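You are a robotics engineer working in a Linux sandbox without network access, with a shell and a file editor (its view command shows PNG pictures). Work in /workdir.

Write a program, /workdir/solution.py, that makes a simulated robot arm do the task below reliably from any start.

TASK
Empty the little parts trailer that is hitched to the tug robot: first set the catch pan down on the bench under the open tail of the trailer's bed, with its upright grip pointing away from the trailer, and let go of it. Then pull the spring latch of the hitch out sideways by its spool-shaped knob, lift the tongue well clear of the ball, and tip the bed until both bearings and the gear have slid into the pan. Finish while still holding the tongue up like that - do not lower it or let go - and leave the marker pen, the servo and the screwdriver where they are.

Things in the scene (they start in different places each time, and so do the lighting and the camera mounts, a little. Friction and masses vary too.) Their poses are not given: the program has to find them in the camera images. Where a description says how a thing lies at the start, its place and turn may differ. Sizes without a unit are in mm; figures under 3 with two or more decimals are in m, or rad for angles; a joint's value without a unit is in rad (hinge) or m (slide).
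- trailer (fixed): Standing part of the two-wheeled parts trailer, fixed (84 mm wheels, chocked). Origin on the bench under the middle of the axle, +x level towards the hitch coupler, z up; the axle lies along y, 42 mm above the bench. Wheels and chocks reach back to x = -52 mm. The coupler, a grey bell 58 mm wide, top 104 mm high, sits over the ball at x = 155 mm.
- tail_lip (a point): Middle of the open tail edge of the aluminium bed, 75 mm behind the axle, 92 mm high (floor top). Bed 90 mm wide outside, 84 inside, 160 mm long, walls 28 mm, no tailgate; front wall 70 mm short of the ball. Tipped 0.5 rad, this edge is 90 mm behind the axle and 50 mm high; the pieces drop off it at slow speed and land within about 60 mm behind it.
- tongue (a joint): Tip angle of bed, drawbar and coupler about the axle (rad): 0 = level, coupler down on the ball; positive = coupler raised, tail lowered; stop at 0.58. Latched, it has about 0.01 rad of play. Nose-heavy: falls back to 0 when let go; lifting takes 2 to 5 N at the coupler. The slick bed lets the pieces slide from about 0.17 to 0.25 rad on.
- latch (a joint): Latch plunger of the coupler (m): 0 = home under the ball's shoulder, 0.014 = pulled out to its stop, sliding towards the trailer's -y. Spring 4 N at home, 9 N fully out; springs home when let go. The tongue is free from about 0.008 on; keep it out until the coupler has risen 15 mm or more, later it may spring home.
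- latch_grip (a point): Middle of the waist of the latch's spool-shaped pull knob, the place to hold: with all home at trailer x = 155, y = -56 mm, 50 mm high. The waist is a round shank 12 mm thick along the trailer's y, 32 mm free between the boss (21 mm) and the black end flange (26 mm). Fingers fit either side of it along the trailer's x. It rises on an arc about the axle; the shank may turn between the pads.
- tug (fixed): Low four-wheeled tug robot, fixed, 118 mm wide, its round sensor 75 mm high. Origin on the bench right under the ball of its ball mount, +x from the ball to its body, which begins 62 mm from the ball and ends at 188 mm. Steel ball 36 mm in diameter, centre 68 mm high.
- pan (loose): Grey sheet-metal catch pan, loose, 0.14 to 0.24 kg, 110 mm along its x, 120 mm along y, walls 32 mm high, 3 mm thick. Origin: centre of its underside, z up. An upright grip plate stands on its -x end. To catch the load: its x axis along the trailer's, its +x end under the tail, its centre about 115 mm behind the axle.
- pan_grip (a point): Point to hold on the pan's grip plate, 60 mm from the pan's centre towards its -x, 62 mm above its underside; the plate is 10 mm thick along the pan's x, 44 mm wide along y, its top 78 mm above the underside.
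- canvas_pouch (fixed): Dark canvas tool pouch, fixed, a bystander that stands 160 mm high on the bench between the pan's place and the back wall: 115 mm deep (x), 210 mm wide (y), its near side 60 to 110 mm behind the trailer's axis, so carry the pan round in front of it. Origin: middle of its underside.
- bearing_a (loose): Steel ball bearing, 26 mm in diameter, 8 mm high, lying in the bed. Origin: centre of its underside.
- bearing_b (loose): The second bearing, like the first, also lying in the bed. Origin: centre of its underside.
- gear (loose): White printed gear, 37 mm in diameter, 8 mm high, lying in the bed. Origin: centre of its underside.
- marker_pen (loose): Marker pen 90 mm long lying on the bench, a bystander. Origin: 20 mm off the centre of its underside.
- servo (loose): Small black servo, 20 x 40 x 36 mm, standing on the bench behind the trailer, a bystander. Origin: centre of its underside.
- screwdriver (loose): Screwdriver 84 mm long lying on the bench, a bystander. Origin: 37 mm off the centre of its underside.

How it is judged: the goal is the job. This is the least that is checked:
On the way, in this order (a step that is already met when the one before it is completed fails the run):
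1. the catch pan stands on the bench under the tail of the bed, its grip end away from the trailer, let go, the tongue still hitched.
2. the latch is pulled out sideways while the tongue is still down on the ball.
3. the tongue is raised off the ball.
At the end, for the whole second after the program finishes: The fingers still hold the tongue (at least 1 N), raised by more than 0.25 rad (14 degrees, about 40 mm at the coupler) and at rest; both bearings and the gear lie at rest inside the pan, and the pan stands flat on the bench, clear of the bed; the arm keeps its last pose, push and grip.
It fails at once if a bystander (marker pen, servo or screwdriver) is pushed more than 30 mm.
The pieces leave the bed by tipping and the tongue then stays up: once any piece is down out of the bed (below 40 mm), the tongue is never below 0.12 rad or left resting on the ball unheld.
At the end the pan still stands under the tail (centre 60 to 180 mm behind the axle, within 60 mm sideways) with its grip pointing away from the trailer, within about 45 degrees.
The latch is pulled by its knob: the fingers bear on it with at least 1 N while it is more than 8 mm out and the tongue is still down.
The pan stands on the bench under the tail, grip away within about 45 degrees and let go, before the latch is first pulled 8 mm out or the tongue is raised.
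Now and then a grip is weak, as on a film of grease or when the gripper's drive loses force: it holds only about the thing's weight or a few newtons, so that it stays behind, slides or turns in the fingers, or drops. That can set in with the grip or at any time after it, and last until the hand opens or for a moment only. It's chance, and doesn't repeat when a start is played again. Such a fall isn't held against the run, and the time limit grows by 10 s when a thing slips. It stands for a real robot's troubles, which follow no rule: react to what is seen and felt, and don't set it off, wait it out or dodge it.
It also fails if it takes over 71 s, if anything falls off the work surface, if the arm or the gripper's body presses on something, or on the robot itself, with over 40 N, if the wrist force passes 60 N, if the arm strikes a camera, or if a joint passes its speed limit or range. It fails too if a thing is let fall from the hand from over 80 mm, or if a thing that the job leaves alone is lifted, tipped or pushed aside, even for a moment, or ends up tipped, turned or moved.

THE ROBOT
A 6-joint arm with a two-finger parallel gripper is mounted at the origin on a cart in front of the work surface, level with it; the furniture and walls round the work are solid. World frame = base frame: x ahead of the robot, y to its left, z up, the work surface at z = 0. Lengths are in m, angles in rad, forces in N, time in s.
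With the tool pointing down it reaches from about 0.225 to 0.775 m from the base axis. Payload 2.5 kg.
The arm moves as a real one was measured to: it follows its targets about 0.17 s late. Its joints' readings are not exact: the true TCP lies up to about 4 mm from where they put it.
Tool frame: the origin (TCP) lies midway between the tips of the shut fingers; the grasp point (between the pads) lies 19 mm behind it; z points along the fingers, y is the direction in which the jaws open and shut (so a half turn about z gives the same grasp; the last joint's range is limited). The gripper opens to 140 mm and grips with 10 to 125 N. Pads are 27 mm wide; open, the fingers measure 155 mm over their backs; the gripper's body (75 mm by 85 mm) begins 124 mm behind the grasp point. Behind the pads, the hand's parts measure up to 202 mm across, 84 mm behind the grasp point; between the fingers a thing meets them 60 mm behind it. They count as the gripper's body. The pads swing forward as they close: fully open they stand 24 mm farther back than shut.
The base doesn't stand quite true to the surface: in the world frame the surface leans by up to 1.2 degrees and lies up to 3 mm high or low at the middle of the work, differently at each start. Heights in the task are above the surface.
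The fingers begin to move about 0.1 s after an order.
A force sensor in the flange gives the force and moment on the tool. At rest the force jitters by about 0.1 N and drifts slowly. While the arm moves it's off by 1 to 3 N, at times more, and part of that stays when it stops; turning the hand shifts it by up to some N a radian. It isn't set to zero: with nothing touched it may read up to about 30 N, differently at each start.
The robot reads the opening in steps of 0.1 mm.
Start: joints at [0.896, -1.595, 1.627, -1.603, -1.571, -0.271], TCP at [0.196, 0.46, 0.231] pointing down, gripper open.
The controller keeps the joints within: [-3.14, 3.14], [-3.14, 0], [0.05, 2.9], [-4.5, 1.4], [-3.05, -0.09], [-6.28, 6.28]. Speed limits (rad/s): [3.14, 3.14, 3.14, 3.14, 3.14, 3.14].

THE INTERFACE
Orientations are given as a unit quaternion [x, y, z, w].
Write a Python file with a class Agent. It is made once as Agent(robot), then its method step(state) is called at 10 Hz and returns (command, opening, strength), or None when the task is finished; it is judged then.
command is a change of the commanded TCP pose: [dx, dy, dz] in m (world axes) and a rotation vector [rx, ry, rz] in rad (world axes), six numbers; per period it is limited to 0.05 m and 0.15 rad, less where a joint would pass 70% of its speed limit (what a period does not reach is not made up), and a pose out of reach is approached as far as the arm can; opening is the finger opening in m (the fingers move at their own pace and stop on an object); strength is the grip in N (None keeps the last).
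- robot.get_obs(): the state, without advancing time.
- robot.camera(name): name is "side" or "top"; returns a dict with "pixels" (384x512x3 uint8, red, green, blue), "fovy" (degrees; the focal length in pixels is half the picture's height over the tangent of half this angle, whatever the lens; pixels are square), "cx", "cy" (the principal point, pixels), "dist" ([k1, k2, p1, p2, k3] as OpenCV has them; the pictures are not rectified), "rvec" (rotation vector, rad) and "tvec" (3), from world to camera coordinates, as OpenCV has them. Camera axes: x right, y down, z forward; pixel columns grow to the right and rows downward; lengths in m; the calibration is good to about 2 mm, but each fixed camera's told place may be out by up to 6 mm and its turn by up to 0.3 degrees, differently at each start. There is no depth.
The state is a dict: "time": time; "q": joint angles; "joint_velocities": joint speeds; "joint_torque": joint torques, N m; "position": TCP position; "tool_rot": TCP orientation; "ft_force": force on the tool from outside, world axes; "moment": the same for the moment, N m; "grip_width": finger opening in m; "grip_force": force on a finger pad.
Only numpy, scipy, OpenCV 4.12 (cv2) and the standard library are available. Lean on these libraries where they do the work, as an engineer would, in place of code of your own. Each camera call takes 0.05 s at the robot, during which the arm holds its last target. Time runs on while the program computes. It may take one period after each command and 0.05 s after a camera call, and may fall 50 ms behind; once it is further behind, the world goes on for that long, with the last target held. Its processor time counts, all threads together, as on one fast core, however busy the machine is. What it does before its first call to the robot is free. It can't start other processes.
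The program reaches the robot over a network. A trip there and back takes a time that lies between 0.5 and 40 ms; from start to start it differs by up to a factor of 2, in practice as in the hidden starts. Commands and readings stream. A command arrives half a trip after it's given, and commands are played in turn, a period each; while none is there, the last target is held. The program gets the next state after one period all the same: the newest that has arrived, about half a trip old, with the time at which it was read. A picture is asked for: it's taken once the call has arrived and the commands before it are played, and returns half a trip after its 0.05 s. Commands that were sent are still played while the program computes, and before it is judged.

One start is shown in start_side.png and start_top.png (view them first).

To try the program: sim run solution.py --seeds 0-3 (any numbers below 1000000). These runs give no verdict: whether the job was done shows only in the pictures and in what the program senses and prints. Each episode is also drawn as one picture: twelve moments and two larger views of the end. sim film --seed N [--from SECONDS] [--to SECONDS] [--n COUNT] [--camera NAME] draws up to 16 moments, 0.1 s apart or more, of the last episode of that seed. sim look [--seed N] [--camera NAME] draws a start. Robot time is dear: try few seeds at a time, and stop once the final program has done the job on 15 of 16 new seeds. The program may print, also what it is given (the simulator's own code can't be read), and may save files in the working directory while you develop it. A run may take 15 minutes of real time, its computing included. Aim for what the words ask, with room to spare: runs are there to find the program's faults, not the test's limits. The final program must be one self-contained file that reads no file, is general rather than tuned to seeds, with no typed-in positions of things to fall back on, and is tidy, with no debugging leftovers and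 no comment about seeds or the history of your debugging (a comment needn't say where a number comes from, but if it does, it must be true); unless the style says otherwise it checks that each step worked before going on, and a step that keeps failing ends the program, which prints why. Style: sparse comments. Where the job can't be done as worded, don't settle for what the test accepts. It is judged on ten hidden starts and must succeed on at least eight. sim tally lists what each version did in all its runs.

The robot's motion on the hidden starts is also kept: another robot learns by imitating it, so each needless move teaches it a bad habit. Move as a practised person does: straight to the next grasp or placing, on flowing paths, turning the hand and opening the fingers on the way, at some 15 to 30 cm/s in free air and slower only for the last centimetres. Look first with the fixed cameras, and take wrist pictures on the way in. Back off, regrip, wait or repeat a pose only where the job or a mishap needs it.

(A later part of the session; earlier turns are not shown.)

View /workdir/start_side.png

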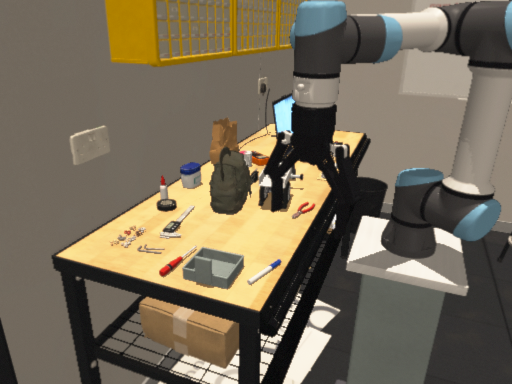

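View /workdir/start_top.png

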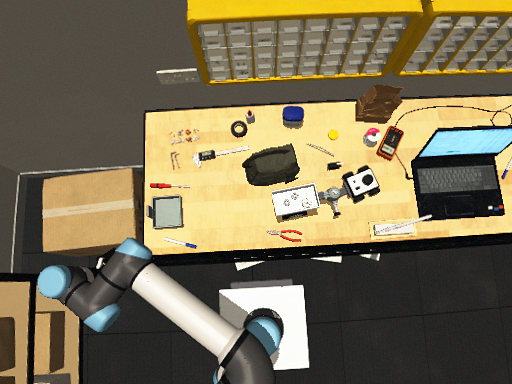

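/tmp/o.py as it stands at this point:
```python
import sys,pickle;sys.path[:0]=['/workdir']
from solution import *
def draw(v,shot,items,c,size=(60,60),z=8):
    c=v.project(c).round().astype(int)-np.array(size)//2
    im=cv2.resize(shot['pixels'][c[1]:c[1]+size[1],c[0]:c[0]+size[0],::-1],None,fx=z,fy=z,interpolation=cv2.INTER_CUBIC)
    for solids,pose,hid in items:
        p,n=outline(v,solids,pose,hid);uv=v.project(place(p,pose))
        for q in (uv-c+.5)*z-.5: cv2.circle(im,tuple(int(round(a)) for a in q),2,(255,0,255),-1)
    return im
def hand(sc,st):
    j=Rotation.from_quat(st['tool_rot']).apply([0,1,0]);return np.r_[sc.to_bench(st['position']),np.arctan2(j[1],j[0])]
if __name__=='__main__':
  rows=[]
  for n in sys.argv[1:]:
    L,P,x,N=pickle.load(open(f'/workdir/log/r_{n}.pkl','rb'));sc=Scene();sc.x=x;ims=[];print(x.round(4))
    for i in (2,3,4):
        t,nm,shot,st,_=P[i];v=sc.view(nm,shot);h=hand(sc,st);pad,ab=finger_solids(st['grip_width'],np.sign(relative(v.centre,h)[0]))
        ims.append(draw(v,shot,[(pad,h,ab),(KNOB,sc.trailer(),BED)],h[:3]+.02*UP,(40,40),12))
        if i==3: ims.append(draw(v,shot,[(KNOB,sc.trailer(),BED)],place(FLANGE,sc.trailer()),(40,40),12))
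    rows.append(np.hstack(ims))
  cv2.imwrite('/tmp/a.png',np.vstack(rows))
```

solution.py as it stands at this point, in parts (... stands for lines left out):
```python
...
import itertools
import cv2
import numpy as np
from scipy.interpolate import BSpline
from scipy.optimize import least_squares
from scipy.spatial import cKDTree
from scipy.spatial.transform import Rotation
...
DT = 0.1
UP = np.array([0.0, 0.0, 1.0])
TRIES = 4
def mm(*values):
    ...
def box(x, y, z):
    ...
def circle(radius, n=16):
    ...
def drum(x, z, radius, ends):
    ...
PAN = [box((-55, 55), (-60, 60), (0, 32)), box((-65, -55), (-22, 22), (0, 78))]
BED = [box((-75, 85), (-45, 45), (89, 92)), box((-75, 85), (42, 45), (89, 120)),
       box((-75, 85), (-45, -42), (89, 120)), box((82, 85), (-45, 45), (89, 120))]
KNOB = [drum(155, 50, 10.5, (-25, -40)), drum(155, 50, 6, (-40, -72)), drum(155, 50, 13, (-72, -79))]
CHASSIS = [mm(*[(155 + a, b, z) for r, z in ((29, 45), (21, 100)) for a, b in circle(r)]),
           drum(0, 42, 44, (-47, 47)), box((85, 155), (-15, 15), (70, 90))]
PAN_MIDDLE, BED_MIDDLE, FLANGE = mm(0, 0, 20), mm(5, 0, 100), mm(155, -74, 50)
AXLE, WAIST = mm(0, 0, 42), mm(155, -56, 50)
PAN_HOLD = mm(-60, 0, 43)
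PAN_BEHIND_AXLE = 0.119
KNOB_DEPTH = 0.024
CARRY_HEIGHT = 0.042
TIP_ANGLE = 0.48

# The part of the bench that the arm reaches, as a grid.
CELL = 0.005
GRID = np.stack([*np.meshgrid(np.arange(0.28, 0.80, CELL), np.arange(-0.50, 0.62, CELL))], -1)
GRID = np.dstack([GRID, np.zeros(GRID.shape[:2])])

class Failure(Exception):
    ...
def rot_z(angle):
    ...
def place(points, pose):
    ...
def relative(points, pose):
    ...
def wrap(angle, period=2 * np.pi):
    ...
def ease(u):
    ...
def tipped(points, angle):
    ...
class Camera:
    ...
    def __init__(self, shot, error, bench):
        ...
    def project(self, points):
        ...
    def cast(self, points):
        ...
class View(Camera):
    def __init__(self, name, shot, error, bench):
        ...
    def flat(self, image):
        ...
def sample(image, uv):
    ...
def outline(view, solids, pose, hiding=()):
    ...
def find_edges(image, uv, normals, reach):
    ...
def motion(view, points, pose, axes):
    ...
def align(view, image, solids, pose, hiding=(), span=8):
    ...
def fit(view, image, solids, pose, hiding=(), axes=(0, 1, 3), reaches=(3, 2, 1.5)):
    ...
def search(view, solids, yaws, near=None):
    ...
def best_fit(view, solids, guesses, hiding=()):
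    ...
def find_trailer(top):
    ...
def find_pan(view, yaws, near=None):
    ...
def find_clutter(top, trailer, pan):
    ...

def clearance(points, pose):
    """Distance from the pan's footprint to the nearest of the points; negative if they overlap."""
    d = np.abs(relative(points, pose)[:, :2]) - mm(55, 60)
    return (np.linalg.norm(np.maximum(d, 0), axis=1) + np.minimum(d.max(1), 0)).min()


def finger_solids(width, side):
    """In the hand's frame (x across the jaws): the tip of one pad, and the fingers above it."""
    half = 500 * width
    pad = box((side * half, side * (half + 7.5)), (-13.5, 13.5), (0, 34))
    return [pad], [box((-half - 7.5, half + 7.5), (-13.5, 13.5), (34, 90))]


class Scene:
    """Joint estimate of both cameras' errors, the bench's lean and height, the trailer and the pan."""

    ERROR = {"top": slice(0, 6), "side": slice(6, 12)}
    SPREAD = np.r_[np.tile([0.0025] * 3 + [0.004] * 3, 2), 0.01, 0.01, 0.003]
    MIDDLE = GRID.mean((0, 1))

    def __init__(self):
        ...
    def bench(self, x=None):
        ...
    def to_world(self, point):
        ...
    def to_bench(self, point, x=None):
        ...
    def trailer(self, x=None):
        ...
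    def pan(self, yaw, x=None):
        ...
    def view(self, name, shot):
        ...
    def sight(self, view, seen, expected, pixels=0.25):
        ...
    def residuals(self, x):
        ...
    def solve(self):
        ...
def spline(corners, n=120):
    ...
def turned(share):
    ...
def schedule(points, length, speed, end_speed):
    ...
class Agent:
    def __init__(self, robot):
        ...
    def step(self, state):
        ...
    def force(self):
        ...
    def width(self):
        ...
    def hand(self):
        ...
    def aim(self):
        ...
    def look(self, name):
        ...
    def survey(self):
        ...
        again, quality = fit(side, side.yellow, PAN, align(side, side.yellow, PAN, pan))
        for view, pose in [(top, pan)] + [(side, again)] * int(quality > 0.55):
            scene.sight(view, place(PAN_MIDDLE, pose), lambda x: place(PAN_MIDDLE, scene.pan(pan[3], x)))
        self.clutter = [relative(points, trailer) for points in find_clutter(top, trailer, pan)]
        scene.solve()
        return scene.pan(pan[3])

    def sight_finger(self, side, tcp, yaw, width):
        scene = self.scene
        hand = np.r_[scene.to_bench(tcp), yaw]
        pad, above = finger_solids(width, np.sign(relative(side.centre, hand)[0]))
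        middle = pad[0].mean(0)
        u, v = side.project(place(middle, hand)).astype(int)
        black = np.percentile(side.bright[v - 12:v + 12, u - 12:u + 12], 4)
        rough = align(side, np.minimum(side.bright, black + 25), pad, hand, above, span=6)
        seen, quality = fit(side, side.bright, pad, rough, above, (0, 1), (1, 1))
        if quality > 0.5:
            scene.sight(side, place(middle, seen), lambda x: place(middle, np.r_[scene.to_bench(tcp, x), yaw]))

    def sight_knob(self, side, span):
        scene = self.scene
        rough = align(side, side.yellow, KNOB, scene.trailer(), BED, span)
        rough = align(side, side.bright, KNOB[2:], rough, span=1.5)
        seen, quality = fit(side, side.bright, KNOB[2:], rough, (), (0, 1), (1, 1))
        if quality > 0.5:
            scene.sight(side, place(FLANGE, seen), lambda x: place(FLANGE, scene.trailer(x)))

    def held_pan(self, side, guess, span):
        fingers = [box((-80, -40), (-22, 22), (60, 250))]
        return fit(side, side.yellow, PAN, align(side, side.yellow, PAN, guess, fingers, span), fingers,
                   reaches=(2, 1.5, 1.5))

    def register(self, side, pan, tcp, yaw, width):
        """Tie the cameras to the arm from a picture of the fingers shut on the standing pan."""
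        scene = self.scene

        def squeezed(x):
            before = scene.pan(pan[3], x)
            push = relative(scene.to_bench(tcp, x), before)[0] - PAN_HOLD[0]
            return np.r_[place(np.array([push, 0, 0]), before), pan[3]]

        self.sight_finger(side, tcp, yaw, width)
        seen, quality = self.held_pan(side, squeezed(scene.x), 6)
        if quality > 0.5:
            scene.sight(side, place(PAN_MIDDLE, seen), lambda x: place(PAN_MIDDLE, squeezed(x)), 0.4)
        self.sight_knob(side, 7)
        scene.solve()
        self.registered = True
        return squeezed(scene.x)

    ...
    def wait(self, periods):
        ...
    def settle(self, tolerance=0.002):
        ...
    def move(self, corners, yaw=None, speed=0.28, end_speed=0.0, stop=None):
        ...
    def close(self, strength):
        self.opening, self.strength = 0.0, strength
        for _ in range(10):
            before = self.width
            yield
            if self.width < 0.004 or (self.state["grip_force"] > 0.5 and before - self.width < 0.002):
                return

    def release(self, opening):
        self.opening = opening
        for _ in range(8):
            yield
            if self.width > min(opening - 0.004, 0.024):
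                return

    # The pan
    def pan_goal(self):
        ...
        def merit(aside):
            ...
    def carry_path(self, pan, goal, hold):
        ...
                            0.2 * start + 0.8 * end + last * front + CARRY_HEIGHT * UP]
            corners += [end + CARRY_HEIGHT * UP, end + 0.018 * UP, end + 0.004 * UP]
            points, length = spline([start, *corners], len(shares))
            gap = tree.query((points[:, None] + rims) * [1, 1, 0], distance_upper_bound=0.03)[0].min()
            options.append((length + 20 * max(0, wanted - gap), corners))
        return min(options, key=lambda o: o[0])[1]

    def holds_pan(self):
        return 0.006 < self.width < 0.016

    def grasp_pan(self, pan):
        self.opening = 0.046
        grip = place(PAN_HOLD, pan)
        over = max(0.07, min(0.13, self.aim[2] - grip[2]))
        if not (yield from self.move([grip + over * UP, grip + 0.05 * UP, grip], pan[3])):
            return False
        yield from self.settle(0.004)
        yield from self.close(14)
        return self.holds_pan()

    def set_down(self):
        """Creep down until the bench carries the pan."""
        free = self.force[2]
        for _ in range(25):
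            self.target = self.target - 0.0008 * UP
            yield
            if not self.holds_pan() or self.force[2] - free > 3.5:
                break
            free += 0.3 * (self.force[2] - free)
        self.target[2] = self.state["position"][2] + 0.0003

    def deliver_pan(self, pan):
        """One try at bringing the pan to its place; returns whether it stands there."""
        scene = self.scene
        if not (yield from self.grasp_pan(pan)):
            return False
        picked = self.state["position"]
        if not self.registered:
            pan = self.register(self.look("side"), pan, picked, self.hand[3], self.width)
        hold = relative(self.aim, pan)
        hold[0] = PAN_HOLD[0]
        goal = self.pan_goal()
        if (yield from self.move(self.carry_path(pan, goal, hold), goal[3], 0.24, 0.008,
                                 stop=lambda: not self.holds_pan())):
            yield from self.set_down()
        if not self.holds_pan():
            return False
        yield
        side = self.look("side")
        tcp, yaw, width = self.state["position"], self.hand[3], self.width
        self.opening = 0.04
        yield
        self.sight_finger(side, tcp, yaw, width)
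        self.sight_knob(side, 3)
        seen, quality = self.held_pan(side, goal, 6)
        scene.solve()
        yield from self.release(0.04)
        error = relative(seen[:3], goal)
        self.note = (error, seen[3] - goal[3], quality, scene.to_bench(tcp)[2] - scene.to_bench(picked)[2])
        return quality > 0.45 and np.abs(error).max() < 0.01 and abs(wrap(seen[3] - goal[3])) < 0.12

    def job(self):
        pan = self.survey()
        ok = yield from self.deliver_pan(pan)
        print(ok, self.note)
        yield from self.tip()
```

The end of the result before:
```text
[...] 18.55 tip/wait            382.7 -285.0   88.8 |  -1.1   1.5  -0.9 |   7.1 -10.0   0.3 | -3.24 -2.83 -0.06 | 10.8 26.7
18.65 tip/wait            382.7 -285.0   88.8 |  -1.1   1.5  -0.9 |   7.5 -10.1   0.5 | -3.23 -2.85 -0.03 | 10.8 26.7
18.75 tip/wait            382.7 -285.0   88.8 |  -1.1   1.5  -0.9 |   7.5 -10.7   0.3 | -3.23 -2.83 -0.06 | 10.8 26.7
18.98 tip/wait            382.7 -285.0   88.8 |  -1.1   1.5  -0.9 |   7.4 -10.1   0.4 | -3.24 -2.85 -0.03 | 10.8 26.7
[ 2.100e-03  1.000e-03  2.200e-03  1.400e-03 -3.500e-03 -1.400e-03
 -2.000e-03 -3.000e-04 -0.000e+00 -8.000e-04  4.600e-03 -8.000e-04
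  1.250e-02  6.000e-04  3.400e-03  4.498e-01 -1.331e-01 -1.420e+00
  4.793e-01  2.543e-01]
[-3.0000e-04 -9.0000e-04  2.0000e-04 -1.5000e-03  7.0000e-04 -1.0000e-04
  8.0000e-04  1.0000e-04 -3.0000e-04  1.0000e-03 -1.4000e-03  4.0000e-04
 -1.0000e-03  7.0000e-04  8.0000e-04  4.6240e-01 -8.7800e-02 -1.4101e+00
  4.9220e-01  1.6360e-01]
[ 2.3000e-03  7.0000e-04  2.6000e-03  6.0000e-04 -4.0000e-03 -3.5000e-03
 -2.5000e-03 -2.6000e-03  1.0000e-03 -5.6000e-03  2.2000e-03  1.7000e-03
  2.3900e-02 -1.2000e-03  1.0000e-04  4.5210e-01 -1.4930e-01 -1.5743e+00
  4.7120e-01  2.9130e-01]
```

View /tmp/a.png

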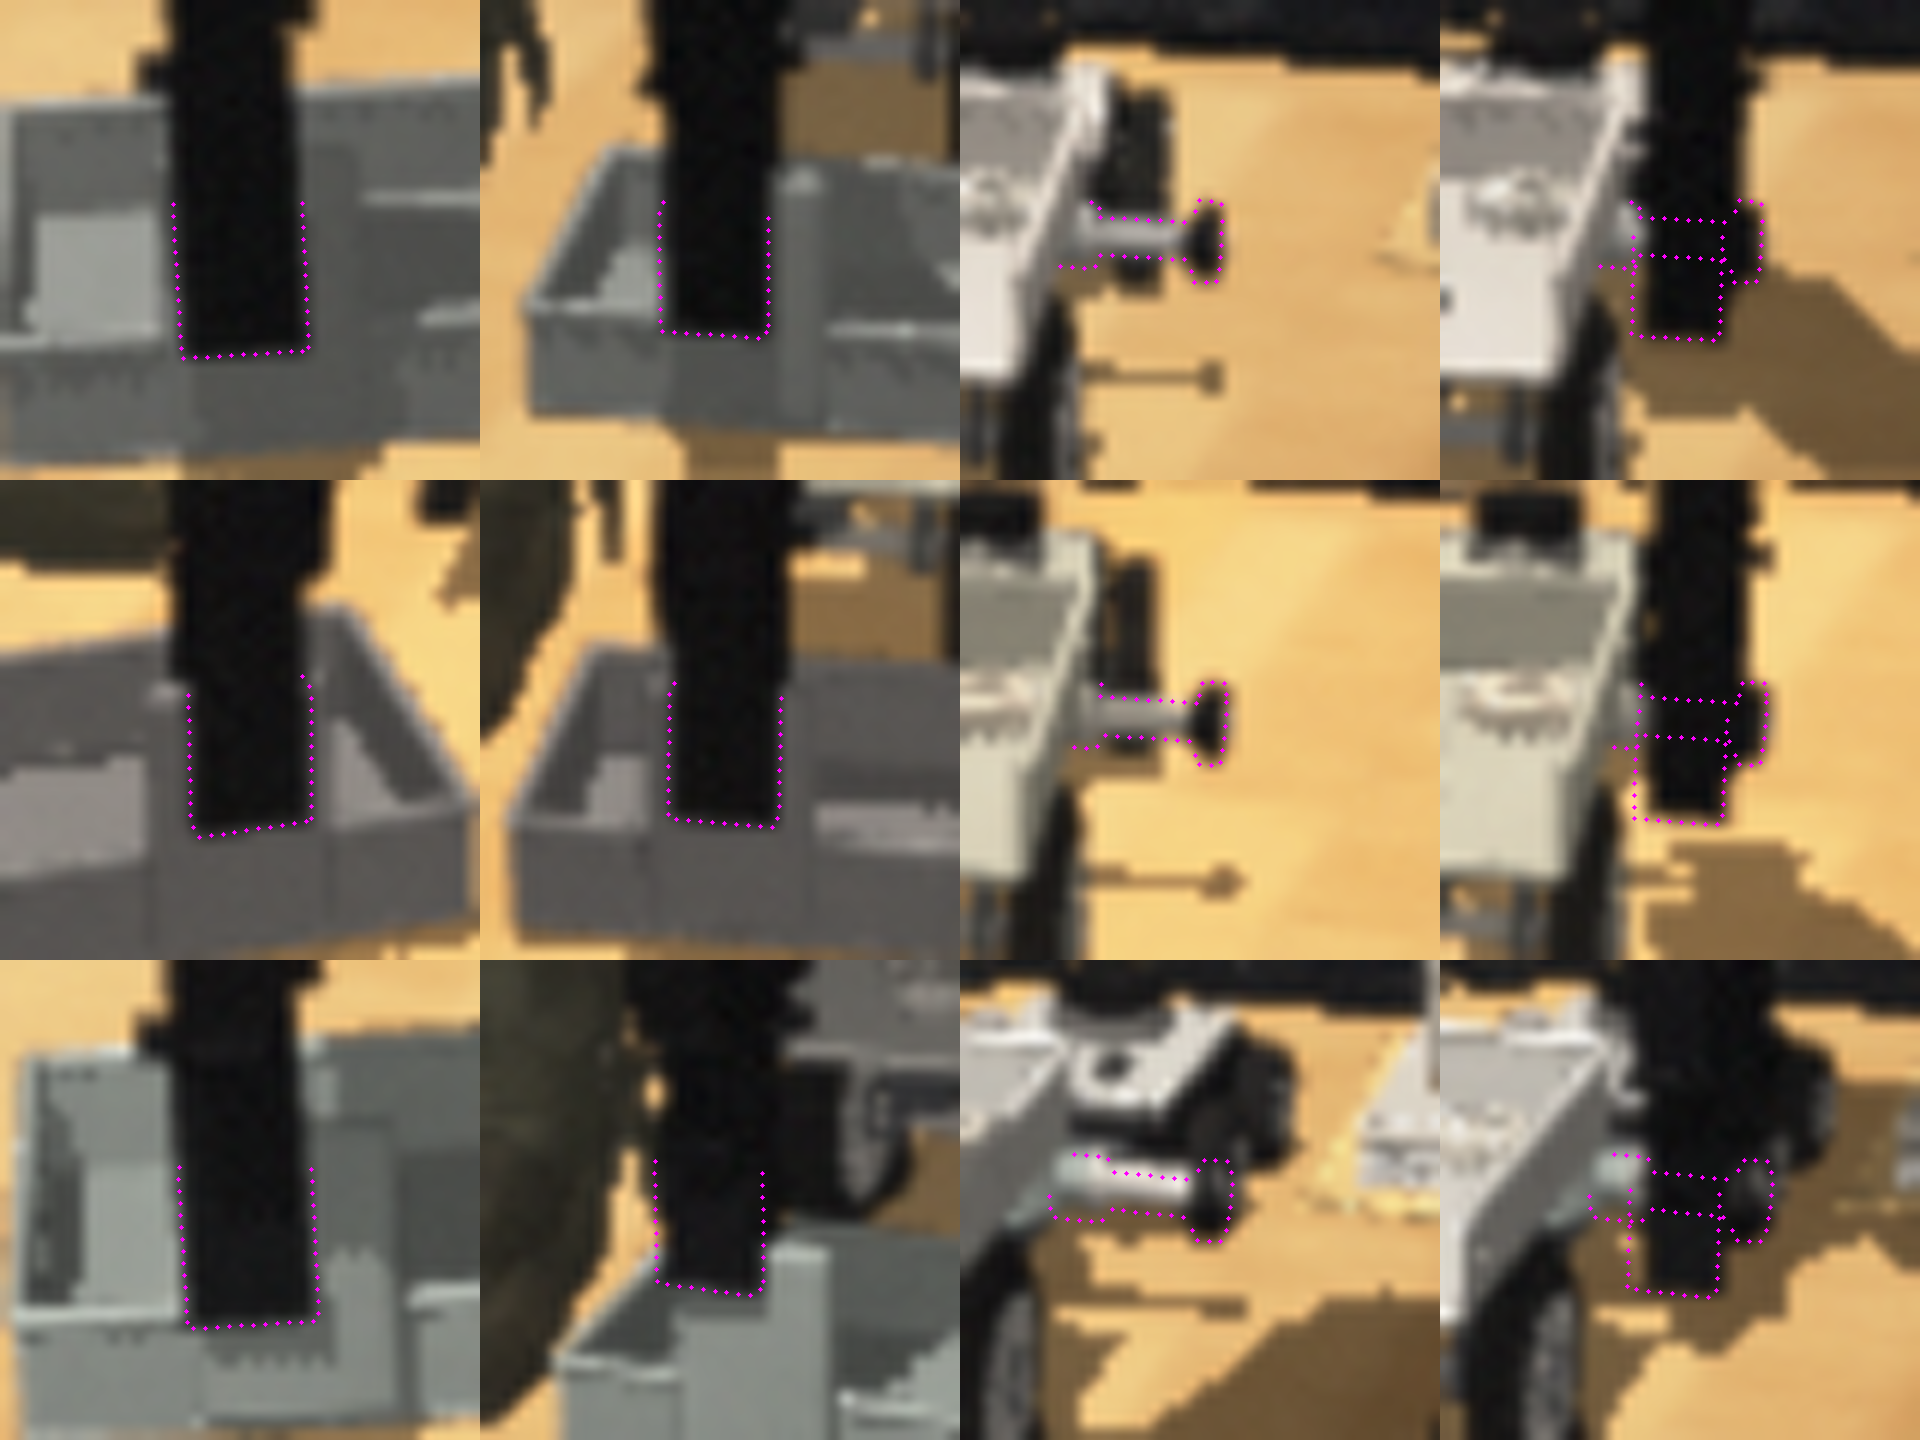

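```bash
cd /workdir; cat > /tmp/e.py <<'E'
import sys;sys.path[:0]=['/tmp']
from o import *
rows=[]
for n in sys.argv[1:]:
    L,P,x,N=pickle.load(open(f'/workdir/log/r_{n}.pkl','rb'));sc=Scene();sc.x=x;ims=[]
    for i in (5,-2,-1):
        t,nm,shot,st,_=P[i];v=sc.view(nm,shot)
        ims.append(draw(v,shot,[([tipped(s,.46) for s in BED],sc.trailer(),())]*(i!=-2),place(mm(-30,0,70),sc.trailer()),(90,90) if nm=='top' else (80,90),6))
    rows.append(np.hstack(ims))
cv2.imwrite('/tmp/a.png',np.vstack(rows))
E
python3 /tmp/e.py 51448 48282 49852
```

View /tmp/a.png

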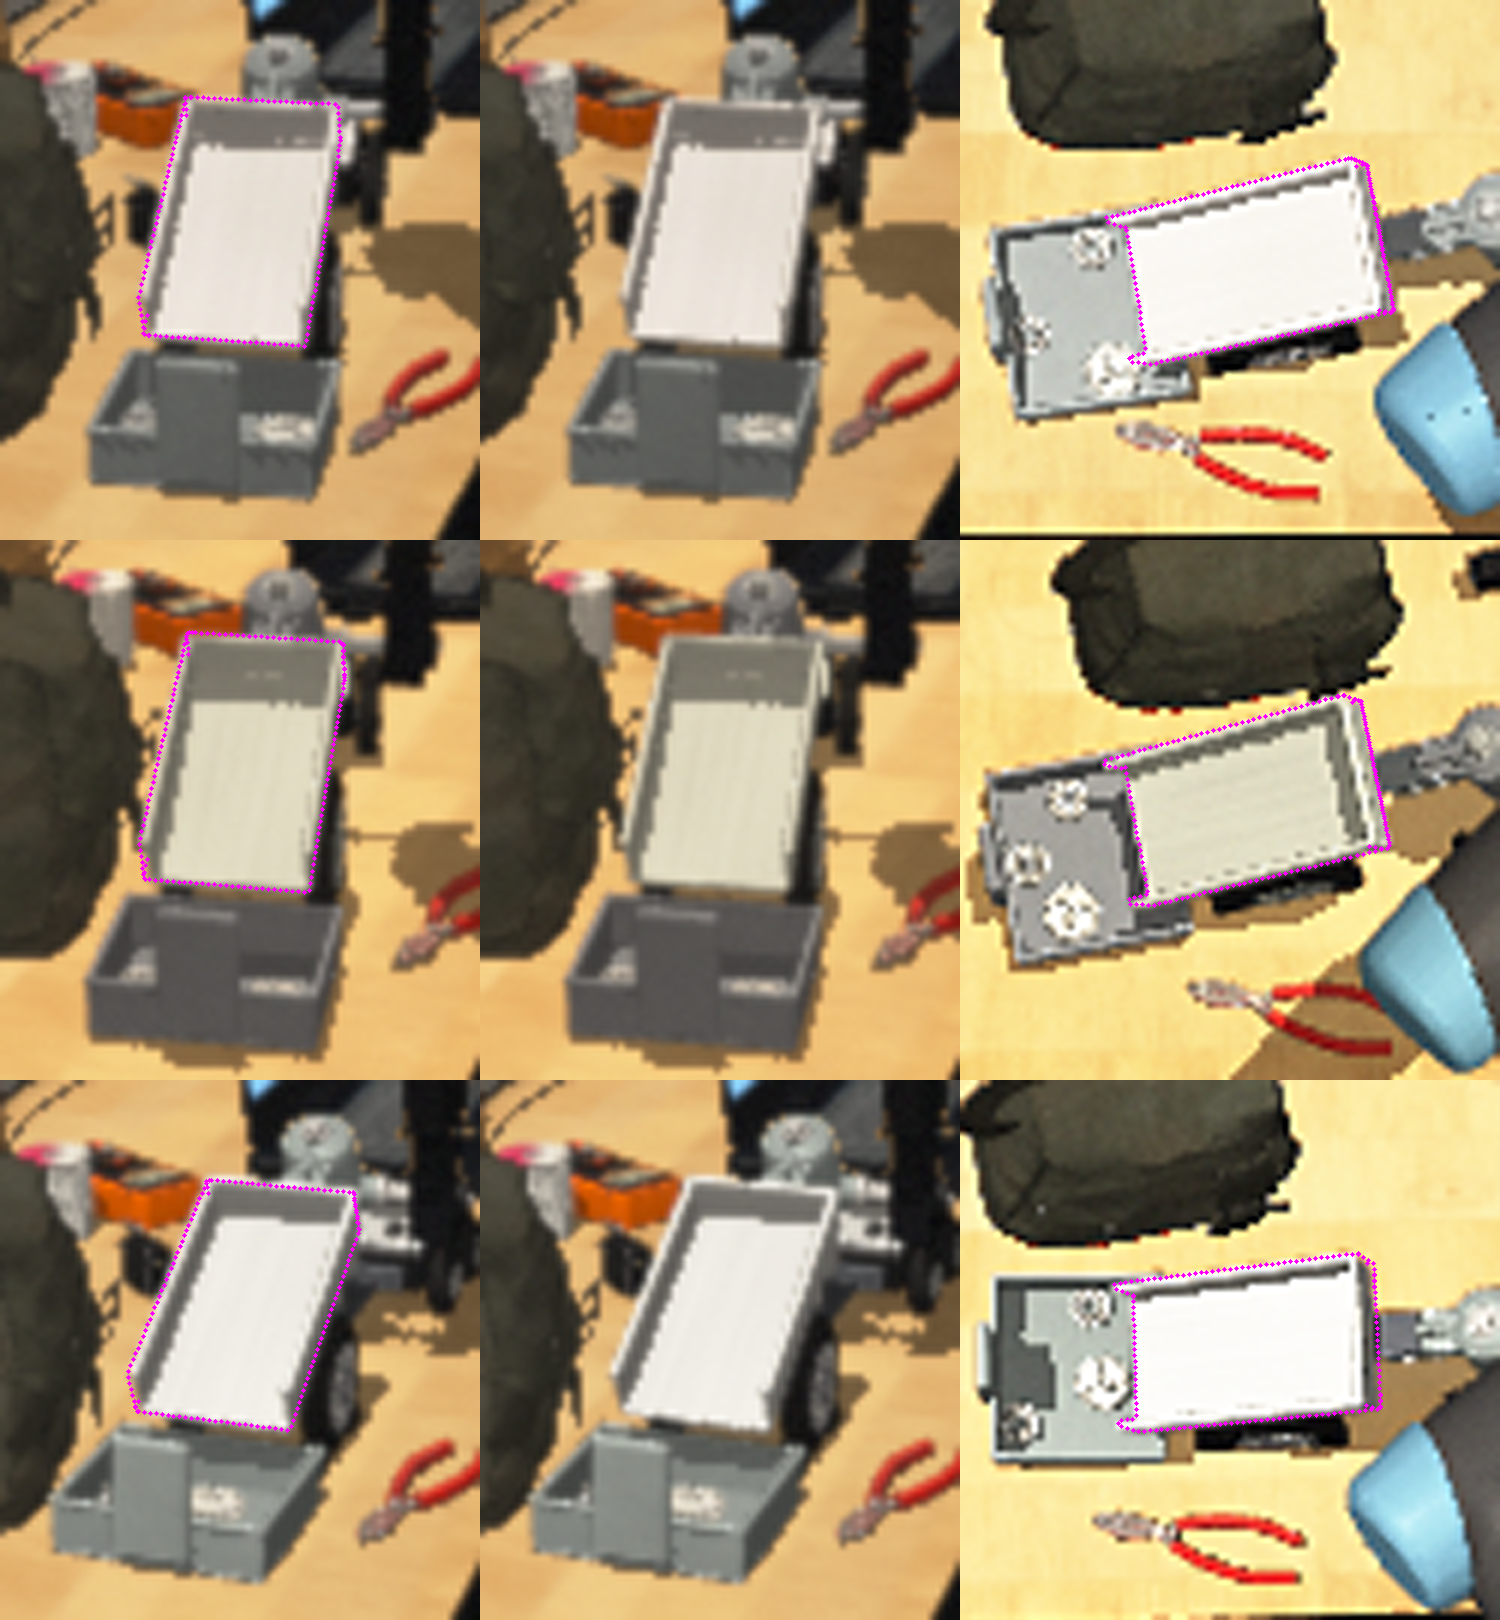

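```bash
cd /workdir; python3 - <<'E'
s=open('solution.py').read()
def rep(a,b):
    global s
    assert s.count(a)==1,a
    s=s.replace(a,b)
a=s.index('def finger_solids'); b=s.index('class Scene')
s=s[:a]+'''def finger_solids(width, side, length):
    """In the hand's frame (x across the jaws): the tip of one pad, and the fingers above it."""
    half = 500 * width
    back = 24 * (width / 0.14) ** 2.5
    pad = box((side * half, side * (half + 7.5)), (-13.5, 13.5), (back, length))
    return [pad], [box((side * half, side * (half + 7.5)), (-16, 16), (length + 3, 90))]


def tongue_angle(side, trailer):
    angles = np.arange(0, 0.59, 0.01)
    scores = []
    for near in angles.reshape(-1, 1)[::10, 0]:
        points, normals = outline(side, [tipped(s, near + 0.05) for s in BED], trailer)
        level = tipped(points, -near - 0.05)
        for angle in angles[(angles > near - 0.005) & (angles < near + 0.095)]:
            uv = side.project(place(tipped(level, angle), trailer))
            darker = sample(side.bright, (uv - 0.7 * normals)[None]) - sample(side.bright, (uv + 0.7 * normals)[None])
            yellower = sample(side.yellow, (uv + 0.7 * normals)[None]) - sample(side.yellow, (uv - 0.7 * normals)[None])
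            scores.append(np.mean(np.clip(darker, 0, 80) + np.clip(yellower, 0, 40)))
    return angles[np.argmax(scores)]


def patch(view, pose, x, y, z, angle=0.0):
    """Brightness of a level rectangle of a thing, in 2 mm cells."""
    xs, ys = np.meshgrid(np.arange(*x, 2.0), np.arange(*y, 2.0))
    points = tipped(np.c_[xs.ravel(), ys.ravel(), np.full(xs.size, z)] / 1000, angle)
    return sample(view.bright, view.project(place(points, pose)).reshape(*xs.shape, 2))


def marks_in_bed(view, trailer, angle):
    """Area in mm2 of small dark marks on the bed's floor."""
    floor = patch(view, trailer, (-68, 72), (-30, 31), 94, angle)
    return 4 * np.sum(cv2.morphologyEx(floor, cv2.MORPH_BLACKHAT, np.ones((9, 9))) > 0.12 * np.median(floor))


def pieces_in_pan(floor):
    """Area in mm2 of patches lighter than the pan's floor."""
    lighter = cv2.morphologyEx(floor, cv2.MORPH_TOPHAT, np.ones((23, 23))) > 0.15 * np.median(floor)
    return 4 * np.sum(cv2.morphologyEx(lighter.astype(np.uint8), cv2.MORPH_OPEN, np.ones((2, 2))))


'''+s[b:]
a=s.index('    def sight_finger'); b=s.index('    def sight_knob')
s=s[:a]+'''    def sight_finger(self, side, length=34, span=6):
        scene = self.scene
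        self.state = self.robot.get_obs()
        tcp, hand = self.state["position"], self.hand
        pad, above = finger_solids(self.width, np.sign(relative(side.centre, hand)[0]), length)
        middle = pad[0].mean(0)
        u, v = side.project(place(middle, hand)).astype(int)
        black = np.percentile(side.bright[v - 12:v + 12, u - 12:u + 12], 4)
        rough = align(side, np.minimum(side.bright, black + 25), pad, hand, above, span)
        seen, quality = fit(side, side.bright, pad, rough, above, (0, 1), (1, 1))
        if quality > 0.5:
            scene.sight(side, place(middle, seen), lambda x: place(middle, np.r_[scene.to_bench(tcp, x), hand[3]]))

'''+s[b:]
rep('''    def register(self, side, pan, tcp, yaw, width):
        """Tie the cameras to the arm from a picture of the fingers shut on the standing pan."""
        scene = self.scene
''','''    def register(self, side, pan):
        """Tie the cameras to the arm from a picture of the fingers shut on the standing pan."""
        scene, tcp = self.scene, self.state["position"]
''')
rep('''        self.sight_finger(side, tcp, yaw, width)
        seen, quality = self.held_pan(side, squeezed''','''        self.sight_finger(side)
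        seen, quality = self.held_pan(side, squeezed''')
rep('''    def held_pan(self, side, guess, span):
        fingers = [box((-80, -40), (-22, 22), (60, 250))]
        return fit(side, side.yellow, PAN, align(side, side.yellow, PAN, guess, fingers, span), fingers,
                   reaches=(2, 1.5, 1.5))
''','''    def pan_by_hand(self, side, guess, span):
        """Pose of the pan where the fingers hide part of it."""
        fingers = [relative(place(box((-28, 28), (-16, 16), (0, 250)), self.hand), guess)]
        rough = align(side, side.yellow, PAN, guess, fingers, span)
        return fit(side, side.yellow, PAN, rough, fingers, reaches=(3, 2, 1.5))
''')
rep('self.held_pan(side, squeezed','self.pan_by_hand(side, squeezed')
rep('''        self.registered = True
        return squeezed(scene.x)
''','''        self.registered = True
        return squeezed(scene.x)
''')
rep('''        self.opening, self.strength = 0.0, strength
        for _ in range(10):
            before = self.width
            yield
            if self.width < 0.004 or (self.state["grip_force"] > 0.5 and before - self.width < 0.002):
                return
''','''        self.opening, self.strength = 0.0, strength
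        for _ in range(10):
            before = self.width
            yield
            if self.width < 0.004 or (self.state["grip_force"] > 0.5 and before - self.width < 0.002):
                break
        self.grip = self.width, self.state["grip_force"]

    def holding(self):
        return self.width > 0.006

    def slipping(self):
        width, force = self.grip
        return self.state["grip_force"] < 0.85 * force or self.width < width - 0.00025
''')
a=s.index('    def holds_pan')
s=s[:a]+'''    def grasp_pan(self, pan):
        self.opening = 0.046
        grip = place(PAN_HOLD, pan)
        offset = relative(self.aim, pan) - PAN_HOLD
        if abs(offset[0]) < 0.012 and abs(offset[1]) < 0.02 and abs(wrap(self.hand[3] - pan[3], np.pi)) < 0.3:
            corners = [grip]
        else:
            corners = [grip + np.clip(offset[2], 0.08, 0.13) * UP, grip + 0.05 * UP, grip]
            if offset[2] < 0.08:
                corners.insert(0, self.aim + (0.08 - offset[2]) * UP)
        if not (yield from self.move(corners, pan[3])):
            return False
        yield from self.settle(0.004)
        yield from self.close(15)
        return self.holding() and self.width < 0.014

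    def set_down(self, depth):
        """Lower the hand, by at most the depth, until the bench carries the pan."""
        free = self.force[2]
        for _ in range(int(depth / 0.0009)):
            if not self.holding():
                return
            self.target = self.target - 0.0009 * UP
            yield
            if self.force[2] - free > 3:
                break
            free += 0.3 * (self.force[2] - free)
        self.target[2] = self.state["position"][2] + 0.0003

    def carry(self, pan, goal):
        """Carry the pan to the goal and lower it; if it slips, put it down at the next free spot."""
        hold = relative(self.aim, pan)
        hold[0] = PAN_HOLD[0]
        turn, rest = wrap(pan[3] - self.hand[3], np.pi), self.aim[2]
        clutter = place(self.clutter[1], self.scene.trailer())

        def beneath():
            yaw = pan[3] + wrap(self.hand[3] + turn - pan[3], np.pi)
            return np.r_[(self.aim - rot_z(yaw) @ hold) * [1, 1, 0], yaw]

        def give_up():
            stayed = np.linalg.norm(beneath()[:2] - pan[:2]) < 0.005
            return not self.holding() or (self.slipping() and (stayed or clearance(clutter, beneath()) > 0.004))

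        if (yield from self.move(self.carry_path(pan, goal, hold), goal[3], 0.24, 0.009, give_up)):
            yield from self.set_down(0.02)
        elif self.holding() and give_up():
            yield from self.settle(0.004)
            yield from self.set_down(self.aim[2] - rest + 0.008)
        yield from self.settle(0.004)
        return beneath()

    def refind_pan(self, guess):
        """Look for the pan with the hand lifted out of the way."""
        self.opening = 0.046
        yaws = guess[3] + np.radians(np.arange(-60, 61, 10))
        yield from self.move([self.aim * [1, 1, 0] + 0.14 * UP])
        yield from self.settle(0.01)
        pan, quality = find_pan(self.look("side"), yaws, guess[:3])
        if quality < 0.7:
            aside = self.aim + 0.22 * rot_z(self.scene.trailer()[3])[:, 0]
            yield from self.move([self.aim + 0.06 * UP, aside + 0.06 * UP])
            yield from self.settle(0.01)
            pan, quality = find_pan(self.look("top"), yaws, guess[:3])
        if quality < 0.55:
            raise Failure("the pan was lost from sight")
        return pan

    def deliver_pan(self, pan):
        for _ in range(TRIES + 1):
            if (yield from self.grasp_pan(pan)):
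                if not self.registered:
                    pan = self.register(self.look("side"), pan)
                pan = yield from self.carry(pan, self.pan_goal())
            yield from self.release(0.04)
            side = self.look("side")
            seen, quality = self.pan_by_hand(side, pan, 8)
            pan = seen if quality > 0.55 else (yield from self.refind_pan(pan))
            goal = self.pan_goal()
            error = relative(pan[:3], goal)
            if -0.012 < error[0] < 0.01 and abs(error[1]) < 0.008 and abs(wrap(pan[3] - goal[3])) < 0.1:
                self.sight_finger(side, span=3)
                self.sight_knob(side, 3)
                self.scene.solve()
                return pan
        raise Failure("the pan could not be set down under the tail")

    # The hitch

    def feel(self):
        """Force on the hand since it came to the knob, in the trailer's axes."""
        return (self.force - self.unloaded) @ rot_z(self.scene.trailer()[3])

    def shift(self, step):
        """Move by a step in the trailer's axes, giving way to any push across the jaws."""
        push = self.feel()[0]
        give = np.clip(6e-5 * (push - np.clip(push, -2, 2)), -0.001, 0.001)
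        self.target = self.target + self.scene.bench()[0] @ rot_z(self.scene.trailer()[3]) @ (step + [give, 0, 0])
        yield

    def knob_hold(self, angle):
        return place(tipped(WAIST, angle), self.scene.trailer()) - KNOB_DEPTH * UP

    def reach_knob(self, angle):
        self.opening = 0.04
        trailer, hold = self.scene.trailer(), self.knob_hold(angle)
        corners = [hold + 0.06 * UP, hold]
        here = relative(self.aim, trailer)
        if here[0] < 0.135:
            corners = [self.aim + max(0.095 - here[2], 0.001) * UP, place(np.array([here[0] + 0.03, -0.03, 0.16]), trailer),
                       hold + (0.165 - hold[2]) * UP, *corners]
        elif abs(here[1] - WAIST[1]) < 0.02:
            corners = [np.r_[hold[:2], (self.aim[2] + hold[2]) / 2], hold]
        if not (yield from self.move(corners, trailer[3])):
            return False
        yield from self.settle(0.004)
        self.sight_finger(self.look("side"), 20, 2.5)
        self.scene.solve()
        self.target = self.scene.to_world(self.knob_hold(angle))
        yield
        self.unloaded = self.force
        return True

    def grasp_knob(self):
        """Shut on the waist; the width tells if a pad has caught the boss or the flange instead."""
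        for _ in range(TRIES):
            yield from self.close(12)
            if self.width < 0.015:
                self.strength = 25
                return self.holding()
            sideways = 0.003 if self.width > 0.0225 else -0.003
            self.opening = 0.032
            yield
            yield from self.shift(np.array([0, sideways, 0]))
            yield
        return False

    def pull_latch(self):
        """Pull the knob out to its stop; returns the distance the hand went, or None."""
        pulled = 0.0
        while pulled < 0.024 and self.holding():
            step = 0.003 if pulled < 0.011 else 0.001
            yield from self.shift(np.array([0, -step, 0]))
            pulled += step
            if pulled > 0.011 and self.feel()[1] > 13:
                yield from self.shift(np.array([0, 0.0028, 0]))
                return pulled
        return None

    def swing(self, start, end, rate=0.22):
        """Take the knob along its arc; returns False if it is lost or the tongue resists."""
        periods = int(abs(end - start) / rate / DT) + 3
        speeds = np.minimum(1, np.minimum(np.arange(1, periods + 1), np.arange(periods, 0, -1)) / 4)
        angles = start + (end - start) * np.r_[0, np.cumsum(speeds)] / speeds.sum()
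        for step in np.diff([tipped(WAIST, a) for a in angles], axis=0):
            ease_off = np.clip(5e-5 * (self.feel()[1] - 12), 0, 0.001)
            yield from self.shift(step + [0, ease_off, 0])
            if not self.holding() or abs(self.feel()[2]) > 18:
                return False
        return True

    def empty_bed(self, pan):
        """Hold the tongue up until the bed is empty and all lies still; returns False if it is lost."""
        trailer, wanted, before = self.scene.trailer(), TIP_ANGLE, None
        for tick in range(14):
            for _ in range(2):
                yield from self.shift(np.zeros(3))
            side, top = self.look("side"), self.look("top")
            angle = tongue_angle(side, trailer)
            floor = patch(top, pan, (-52, 32), (-56, 57), 6)
            yield
            if not self.holding():
                return False
            empty = min(marks_in_bed(v, trailer, angle) for v in (side, top)) < 30
            still = before is not None and abs(angle - before[0]) < 0.015 and np.sum(np.abs(floor - before[1]) > 25) < 6
            self.N[tick] = angle, [marks_in_bed(v, trailer, angle) for v in (side, top)], pieces_in_pan(floor), still
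            before = angle, floor
            if still and not empty:
                wanted = STEEPEST_ANGLE
            if angle < wanted - 0.07:
                self.strength, before = 40, None
                if not (yield from self.swing(angle, wanted)):
                    return False
            elif still and empty:
                if pieces_in_pan(floor) < 600:
                    raise Failure("the bed is empty, but the pieces were not all seen in the pan")
                return True
        raise Failure("the bed did not empty and come to rest")

    def tip_bed(self, pan):
        angle = 0.0
        for _ in range(TRIES):
            if ((yield from self.reach_knob(angle)) and (yield from self.grasp_knob())
                    and (yield from self.pull_latch()) and (yield from self.swing(angle, TIP_ANGLE))
                    and (yield from self.empty_bed(pan))):
                return
            yield from self.release(0.04)
            yield from self.wait(3)
            angle = tongue_angle(self.look("side"), self.scene.trailer())
        raise Failure("the tongue could not be unlatched and held up")

    def job(self):
        pan = yield from self.deliver_pan(self.survey())
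        yield from self.tip_bed(pan)
'''
rep('TIP_ANGLE = 0.48','TIP_ANGLE, STEEPEST_ANGLE = 0.47, 0.55')
open('solution.py','w').write(s)
d=open('devtail.py').read()
d=d.replace("'slow'","s.N,'slow'")
open('devtail.py','w').write(d)
E
cat > touch_probe.py <<'E'
    def grasp_knob(s):
        R=rot_z(s.scene.trailer()[3]); base=s.target.copy()
        ok=yield from super().grasp_knob()
        s.N['regrip']=round(((s.target-base)@R)[1]*1e3,1)
        for i in range(5):
            s.target=s.target+R[:,0]*np.clip(s.feel()[0]*7e-5,-.001,.001); yield
        s.opening=.016; yield from s.wait(3); res=[]
        for sg,th in((1,3),(-1,2.5)):
            f1=s.feel()[1]
            for i in range(24):
                s.target=s.target+R[:,1]*.0005*sg; yield
                if -(s.feel()[1]-f1)*sg>th: break
            res.append(s.state['position'].copy())
            s.target=s.target-R[:,1]*.0035*sg; yield from s.wait(3)
        s.truth=(res[0]+res[1])/2
        s.N['err']=((s.truth-base)@R*1e3).round(1), round(np.linalg.norm(res[0]-res[1])*1e3,1)
        s.N['truth']=s.truth
        yield from s.close(25)
        return ok
E
cat solution.py devtail.py touch_probe.py > dev.py; sim run dev.py --seeds 3-8
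```

```text
seed 3: ran (24.37 s, 0.2 s of it while the program computed)
  peaks (forces smoothed over 0.04 s; joint_speed as a share of its limit): {'wrist_N': 19.4, 'joint_speed': 0.24}
  printed:
    Stopped: the bed did not empty and come to rest
    log 49340 {'regrip': np.float64(0.0), 'err': (array([0.8, 1.4, 0. ]), np.float64(4.7)), 'truth': array([ 0.43248106, -0.36238268,  0.01956077]), 0: (np.float64(0.47000000000000003), [np.int64(356), np.int64(120)], np.uint64(7036), False), 1: (np.float64(0.47000000000000003), [np.int64(368), np.int64(120)], np.uint64(6836), np.True_), 2: (np.float64(0.52), [np.int64(456), np.int64(376)], np.uint64(8076), False), 3: (np.float64(0.52), [np.int64(452), np.int64(396)], np.uint64(7688), np.True_), 4: (np.float64(0.52), [np.int64(452), np.int64(364)], np.uint64(8124), np.True_), 5: (np.float64(0.52), [np.int64(456), np.int64(368)], np.uint64(7964), np.True_), 6: (np.float64(0.52), [np.int64(456), np.int64(368)], np.uint64(7788), np.True_), 7: (np.float64(0.52), [np.int64(456), np.int64(368)], np.uint64(8020), np.True_), 8: (np.float64(0.52), [np.int64(456), np.int64(368)], np.uint64(7924), np.True_), 9: (np.float64(0.52), [np.int64(456), np.int64(368)], np.uint64(7656), np.True_), 10: (np.float64(0.52), [np.int64(456), np.int64(364)], np.uint64(8288), np.True_), 11: (np.float64(0.52), [np.int64(456), np.int64(368)], np.uint64(8184), np.True_), 12: (np.float64(0.52), [np.int64(456), np.int64(368)], np.uint64(7876), np.True_), 13: (np.float64(0.52), [np.int64(456), np.int64(368)], np.uint64(8028), np.True_)} slow [(0.0, 0.16)]
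seed 4: ran (14.04 s, 0.23 s of it while the program computed)
  peaks (forces smoothed over 0.04 s; joint_speed as a share of its limit): {'wrist_N': 36.45, 'joint_speed': 0.3}
  printed:
    Stopped: the pan could not be set down under the tail
    log 51819 {} slow [(0.0, 0.18)]
seed 5: ran (24.58 s, 0.22 s of it while the program computed)
  peaks (forces smoothed over 0.04 s; joint_speed as a share of its limit): {'wrist_N': 20.88, 'joint_speed': 0.31}
  printed:
    Stopped: the bed did not empty and come to rest
    log 50481 {'regrip': np.float64(0.0), 'err': (array([ 3.9, -1.8,  0. ]), np.float64(5.0)), 'truth': array([ 0.42208023, -0.31632783,  0.01169153]), 0: (np.float64(0.42), [np.int64(236), np.int64(352)], np.uint64(7920), False), 1: (np.float64(0.42), [np.int64(240), np.int64(436)], np.uint64(7892), np.True_), 2: (np.float64(0.54), [np.int64(180), np.int64(912)], np.uint64(8148), False), 3: (np.float64(0.54), [np.int64(184), np.int64(916)], np.uint64(8156), np.True_), 4: (np.float64(0.54), [np.int64(176), np.int64(916)], np.uint64(8148), np.True_), 5: (np.float64(0.54), [np.int64(176), np.int64(920)], np.uint64(8192), np.True_), 6: (np.float64(0.54), [np.int64(184), np.int64(916)], np.uint64(8172), np.True_), 7: (np.float64(0.54), [np.int64(180), np.int64(916)], np.uint64(8140), np.True_), 8: (np.float64(0.54), [np.int64(180), np.int64(916)], np.uint64(8176), np.True_), 9: (np.float64(0.54), [np.int64(180), np.int64(916)], np.uint64(8164), np.True_), 10: (np.float64(0.54), [np.int64(180), np.int64(916)], np.uint64(8152), np.True_), 11: (np.float64(0.54), [np.int64(176), np.int64(916)], np.uint64(8144), np.True_), 12: (np.float64(0.54), [np.int64(176), np.int64(916)], np.uint64(8172), np.True_), 13: (np.float64(0.54), [np.int64(172), np.int64(916)], np.uint64(8160), np.True_)} slow [(0.0, 0.16)]
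seed 6: ran (24.19 s, 0.2 s of it while the program computed)
  peaks (forces smoothed over 0.04 s; joint_speed as a share of its limit): {'wrist_N': 21.2, 'joint_speed': 0.26}
  printed:
    Stopped: the bed did not empty and come to rest
    log 49115 {'regrip': np.float64(0.0), 'err': (array([-3.3,  0.5,  0. ]), np.float64(4.8)), 'truth': array([ 0.40322591, -0.23273937,  0.02575656]), 0: (np.float64(0.47000000000000003), [np.int64(444), np.int64(264)], np.uint64(8020), False), 1: (np.float64(0.47000000000000003), [np.int64(444), np.int64(264)], np.uint64(7996), np.True_), 2: (np.float64(0.55), [np.int64(440), np.int64(360)], np.uint64(8040), False), 3: (np.float64(0.55), [np.int64(448), np.int64(356)], np.uint64(7992), np.True_), 4: (np.float64(0.55), [np.int64(436), np.int64(352)], np.uint64(8044), np.True_), 5: (np.float64(0.55), [np.int64(440), np.int64(340)], np.uint64(8032), np.True_), 6: (np.float64(0.55), [np.int64(448), np.int64(336)], np.uint64(8028), np.True_), 7: (np.float64(0.55), [np.int64(444), np.int64(344)], np.uint64(8020), np.True_), 8: (np.float64(0.55), [np.int64(448), np.int64(352)], np.uint64(8016), np.True_), 9: (np.float64(0.55), [np.int64(444), np.int64(344)], np.uint64(8012), np.True_), 10: (np.float64(0.55), [np.int64(444), np.int64(344)], np.uint64(8004), np.True_), 11: (np.float64(0.55), [np.int64(444), np.int64(348)], np.uint64(8016), np.True_), 12: (np.float64(0.55), [np.int64(440), np.int64(356)], np.uint64(8008), np.True_), 13: (np.float64(0.55), [np.int64(436), np.int64(348)], np.uint64(8000), np.True_)} slow [(0.0, 0.17)]
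seed 7: ran (26.02 s, 0.22 s of it while the program computed)
  peaks (forces smoothed over 0.04 s; joint_speed as a share of its limit): {'wrist_N': 19.53, 'joint_speed': 0.3}
  printed:
    Stopped: the bed did not empty and come to rest
    log 49286 {'regrip': np.float64(0.0), 'err': (array([1.8, 0.7, 0. ]), np.float64(4.9)), 'truth': array([ 0.3895722 , -0.40824298,  0.01907765]), 0: (np.float64(0.46), [np.int64(448), np.int64(292)], np.uint64(5428), False), 1: (np.float64(0.46), [np.int64(444), np.int64(304)], np.uint64(5364), np.True_), 2: (np.float64(0.53), [np.int64(488), np.int64(500)], np.uint64(5524), False), 3: (np.float64(0.53), [np.int64(444), np.int64(520)], np.uint64(5548), np.True_), 4: (np.float64(0.53), [np.int64(444), np.int64(512)], np.uint64(5512), np.True_), 5: (np.float64(0.53), [np.int64(440), np.int64(512)], np.uint64(5468), np.True_), 6: (np.float64(0.53), [np.int64(448), np.int64(516)], np.uint64(5456), np.True_), 7: (np.float64(0.53), [np.int64(452), np.int64(516)], np.uint64(5488), np.True_), 8: (np.float64(0.53), [np.int64(452), np.int64(512)], np.uint64(5492), np.True_), 9: (np.float64(0.53), [np.int64(452), np.int64(516)], np.uint64(5468), np.True_), 10: (np.float64(0.53), [np.int64(448), np.int64(516)], np.uint64(5520), np.True_), 11: (np.float64(0.53), [np.int64(452), np.int64(516)], np.uint64(5520), np.True_), 12: (np.float64(0.53), [np.int64(448), np.int64(516)], np.uint64(5556), np.True_), 13: (np.float64(0.53), [np.int64(452), np.int64(508)], np.uint64(5492), np.True_)} slow [(0.0, 0.19)]
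seed 8: ran (19.08 s, 0.21 s of it while the program computed)
  peaks (forces smoothed over 0.04 s; joint_speed as a share of its limit): {'wrist_N': 21.12, 'joint_speed': 0.27}
  printed:
    log 50733 {'regrip': np.float64(0.0), 'err': (array([-0.2,  1.8, -0. ]), np.float64(4.7)), 'truth': array([ 0.42250801, -0.24963157,  0.02488069]), 0: (np.float64(0.46), [np.int64(220), np.int64(0)], np.uint64(8428), False), 1: (np.float64(0.46), [np.int64(208), np.int64(0)], np.uint64(8416), np.True_)} slow [(0.0, 0.17)]
seed 3 drawn, picture: /workdir/pics/film_36_3.png
seed 4 drawn, picture: /workdir/pics/film_36_4.png
seed 5 drawn, picture: /workdir/pics/film_36_5.png
seed 6 drawn, picture: /workdir/pics/film_36_6.png
seed 7 drawn, picture: /workdir/pics/film_36_7.png
seed 8 drawn, picture: /workdir/pics/film_36_8.png
6 run
```

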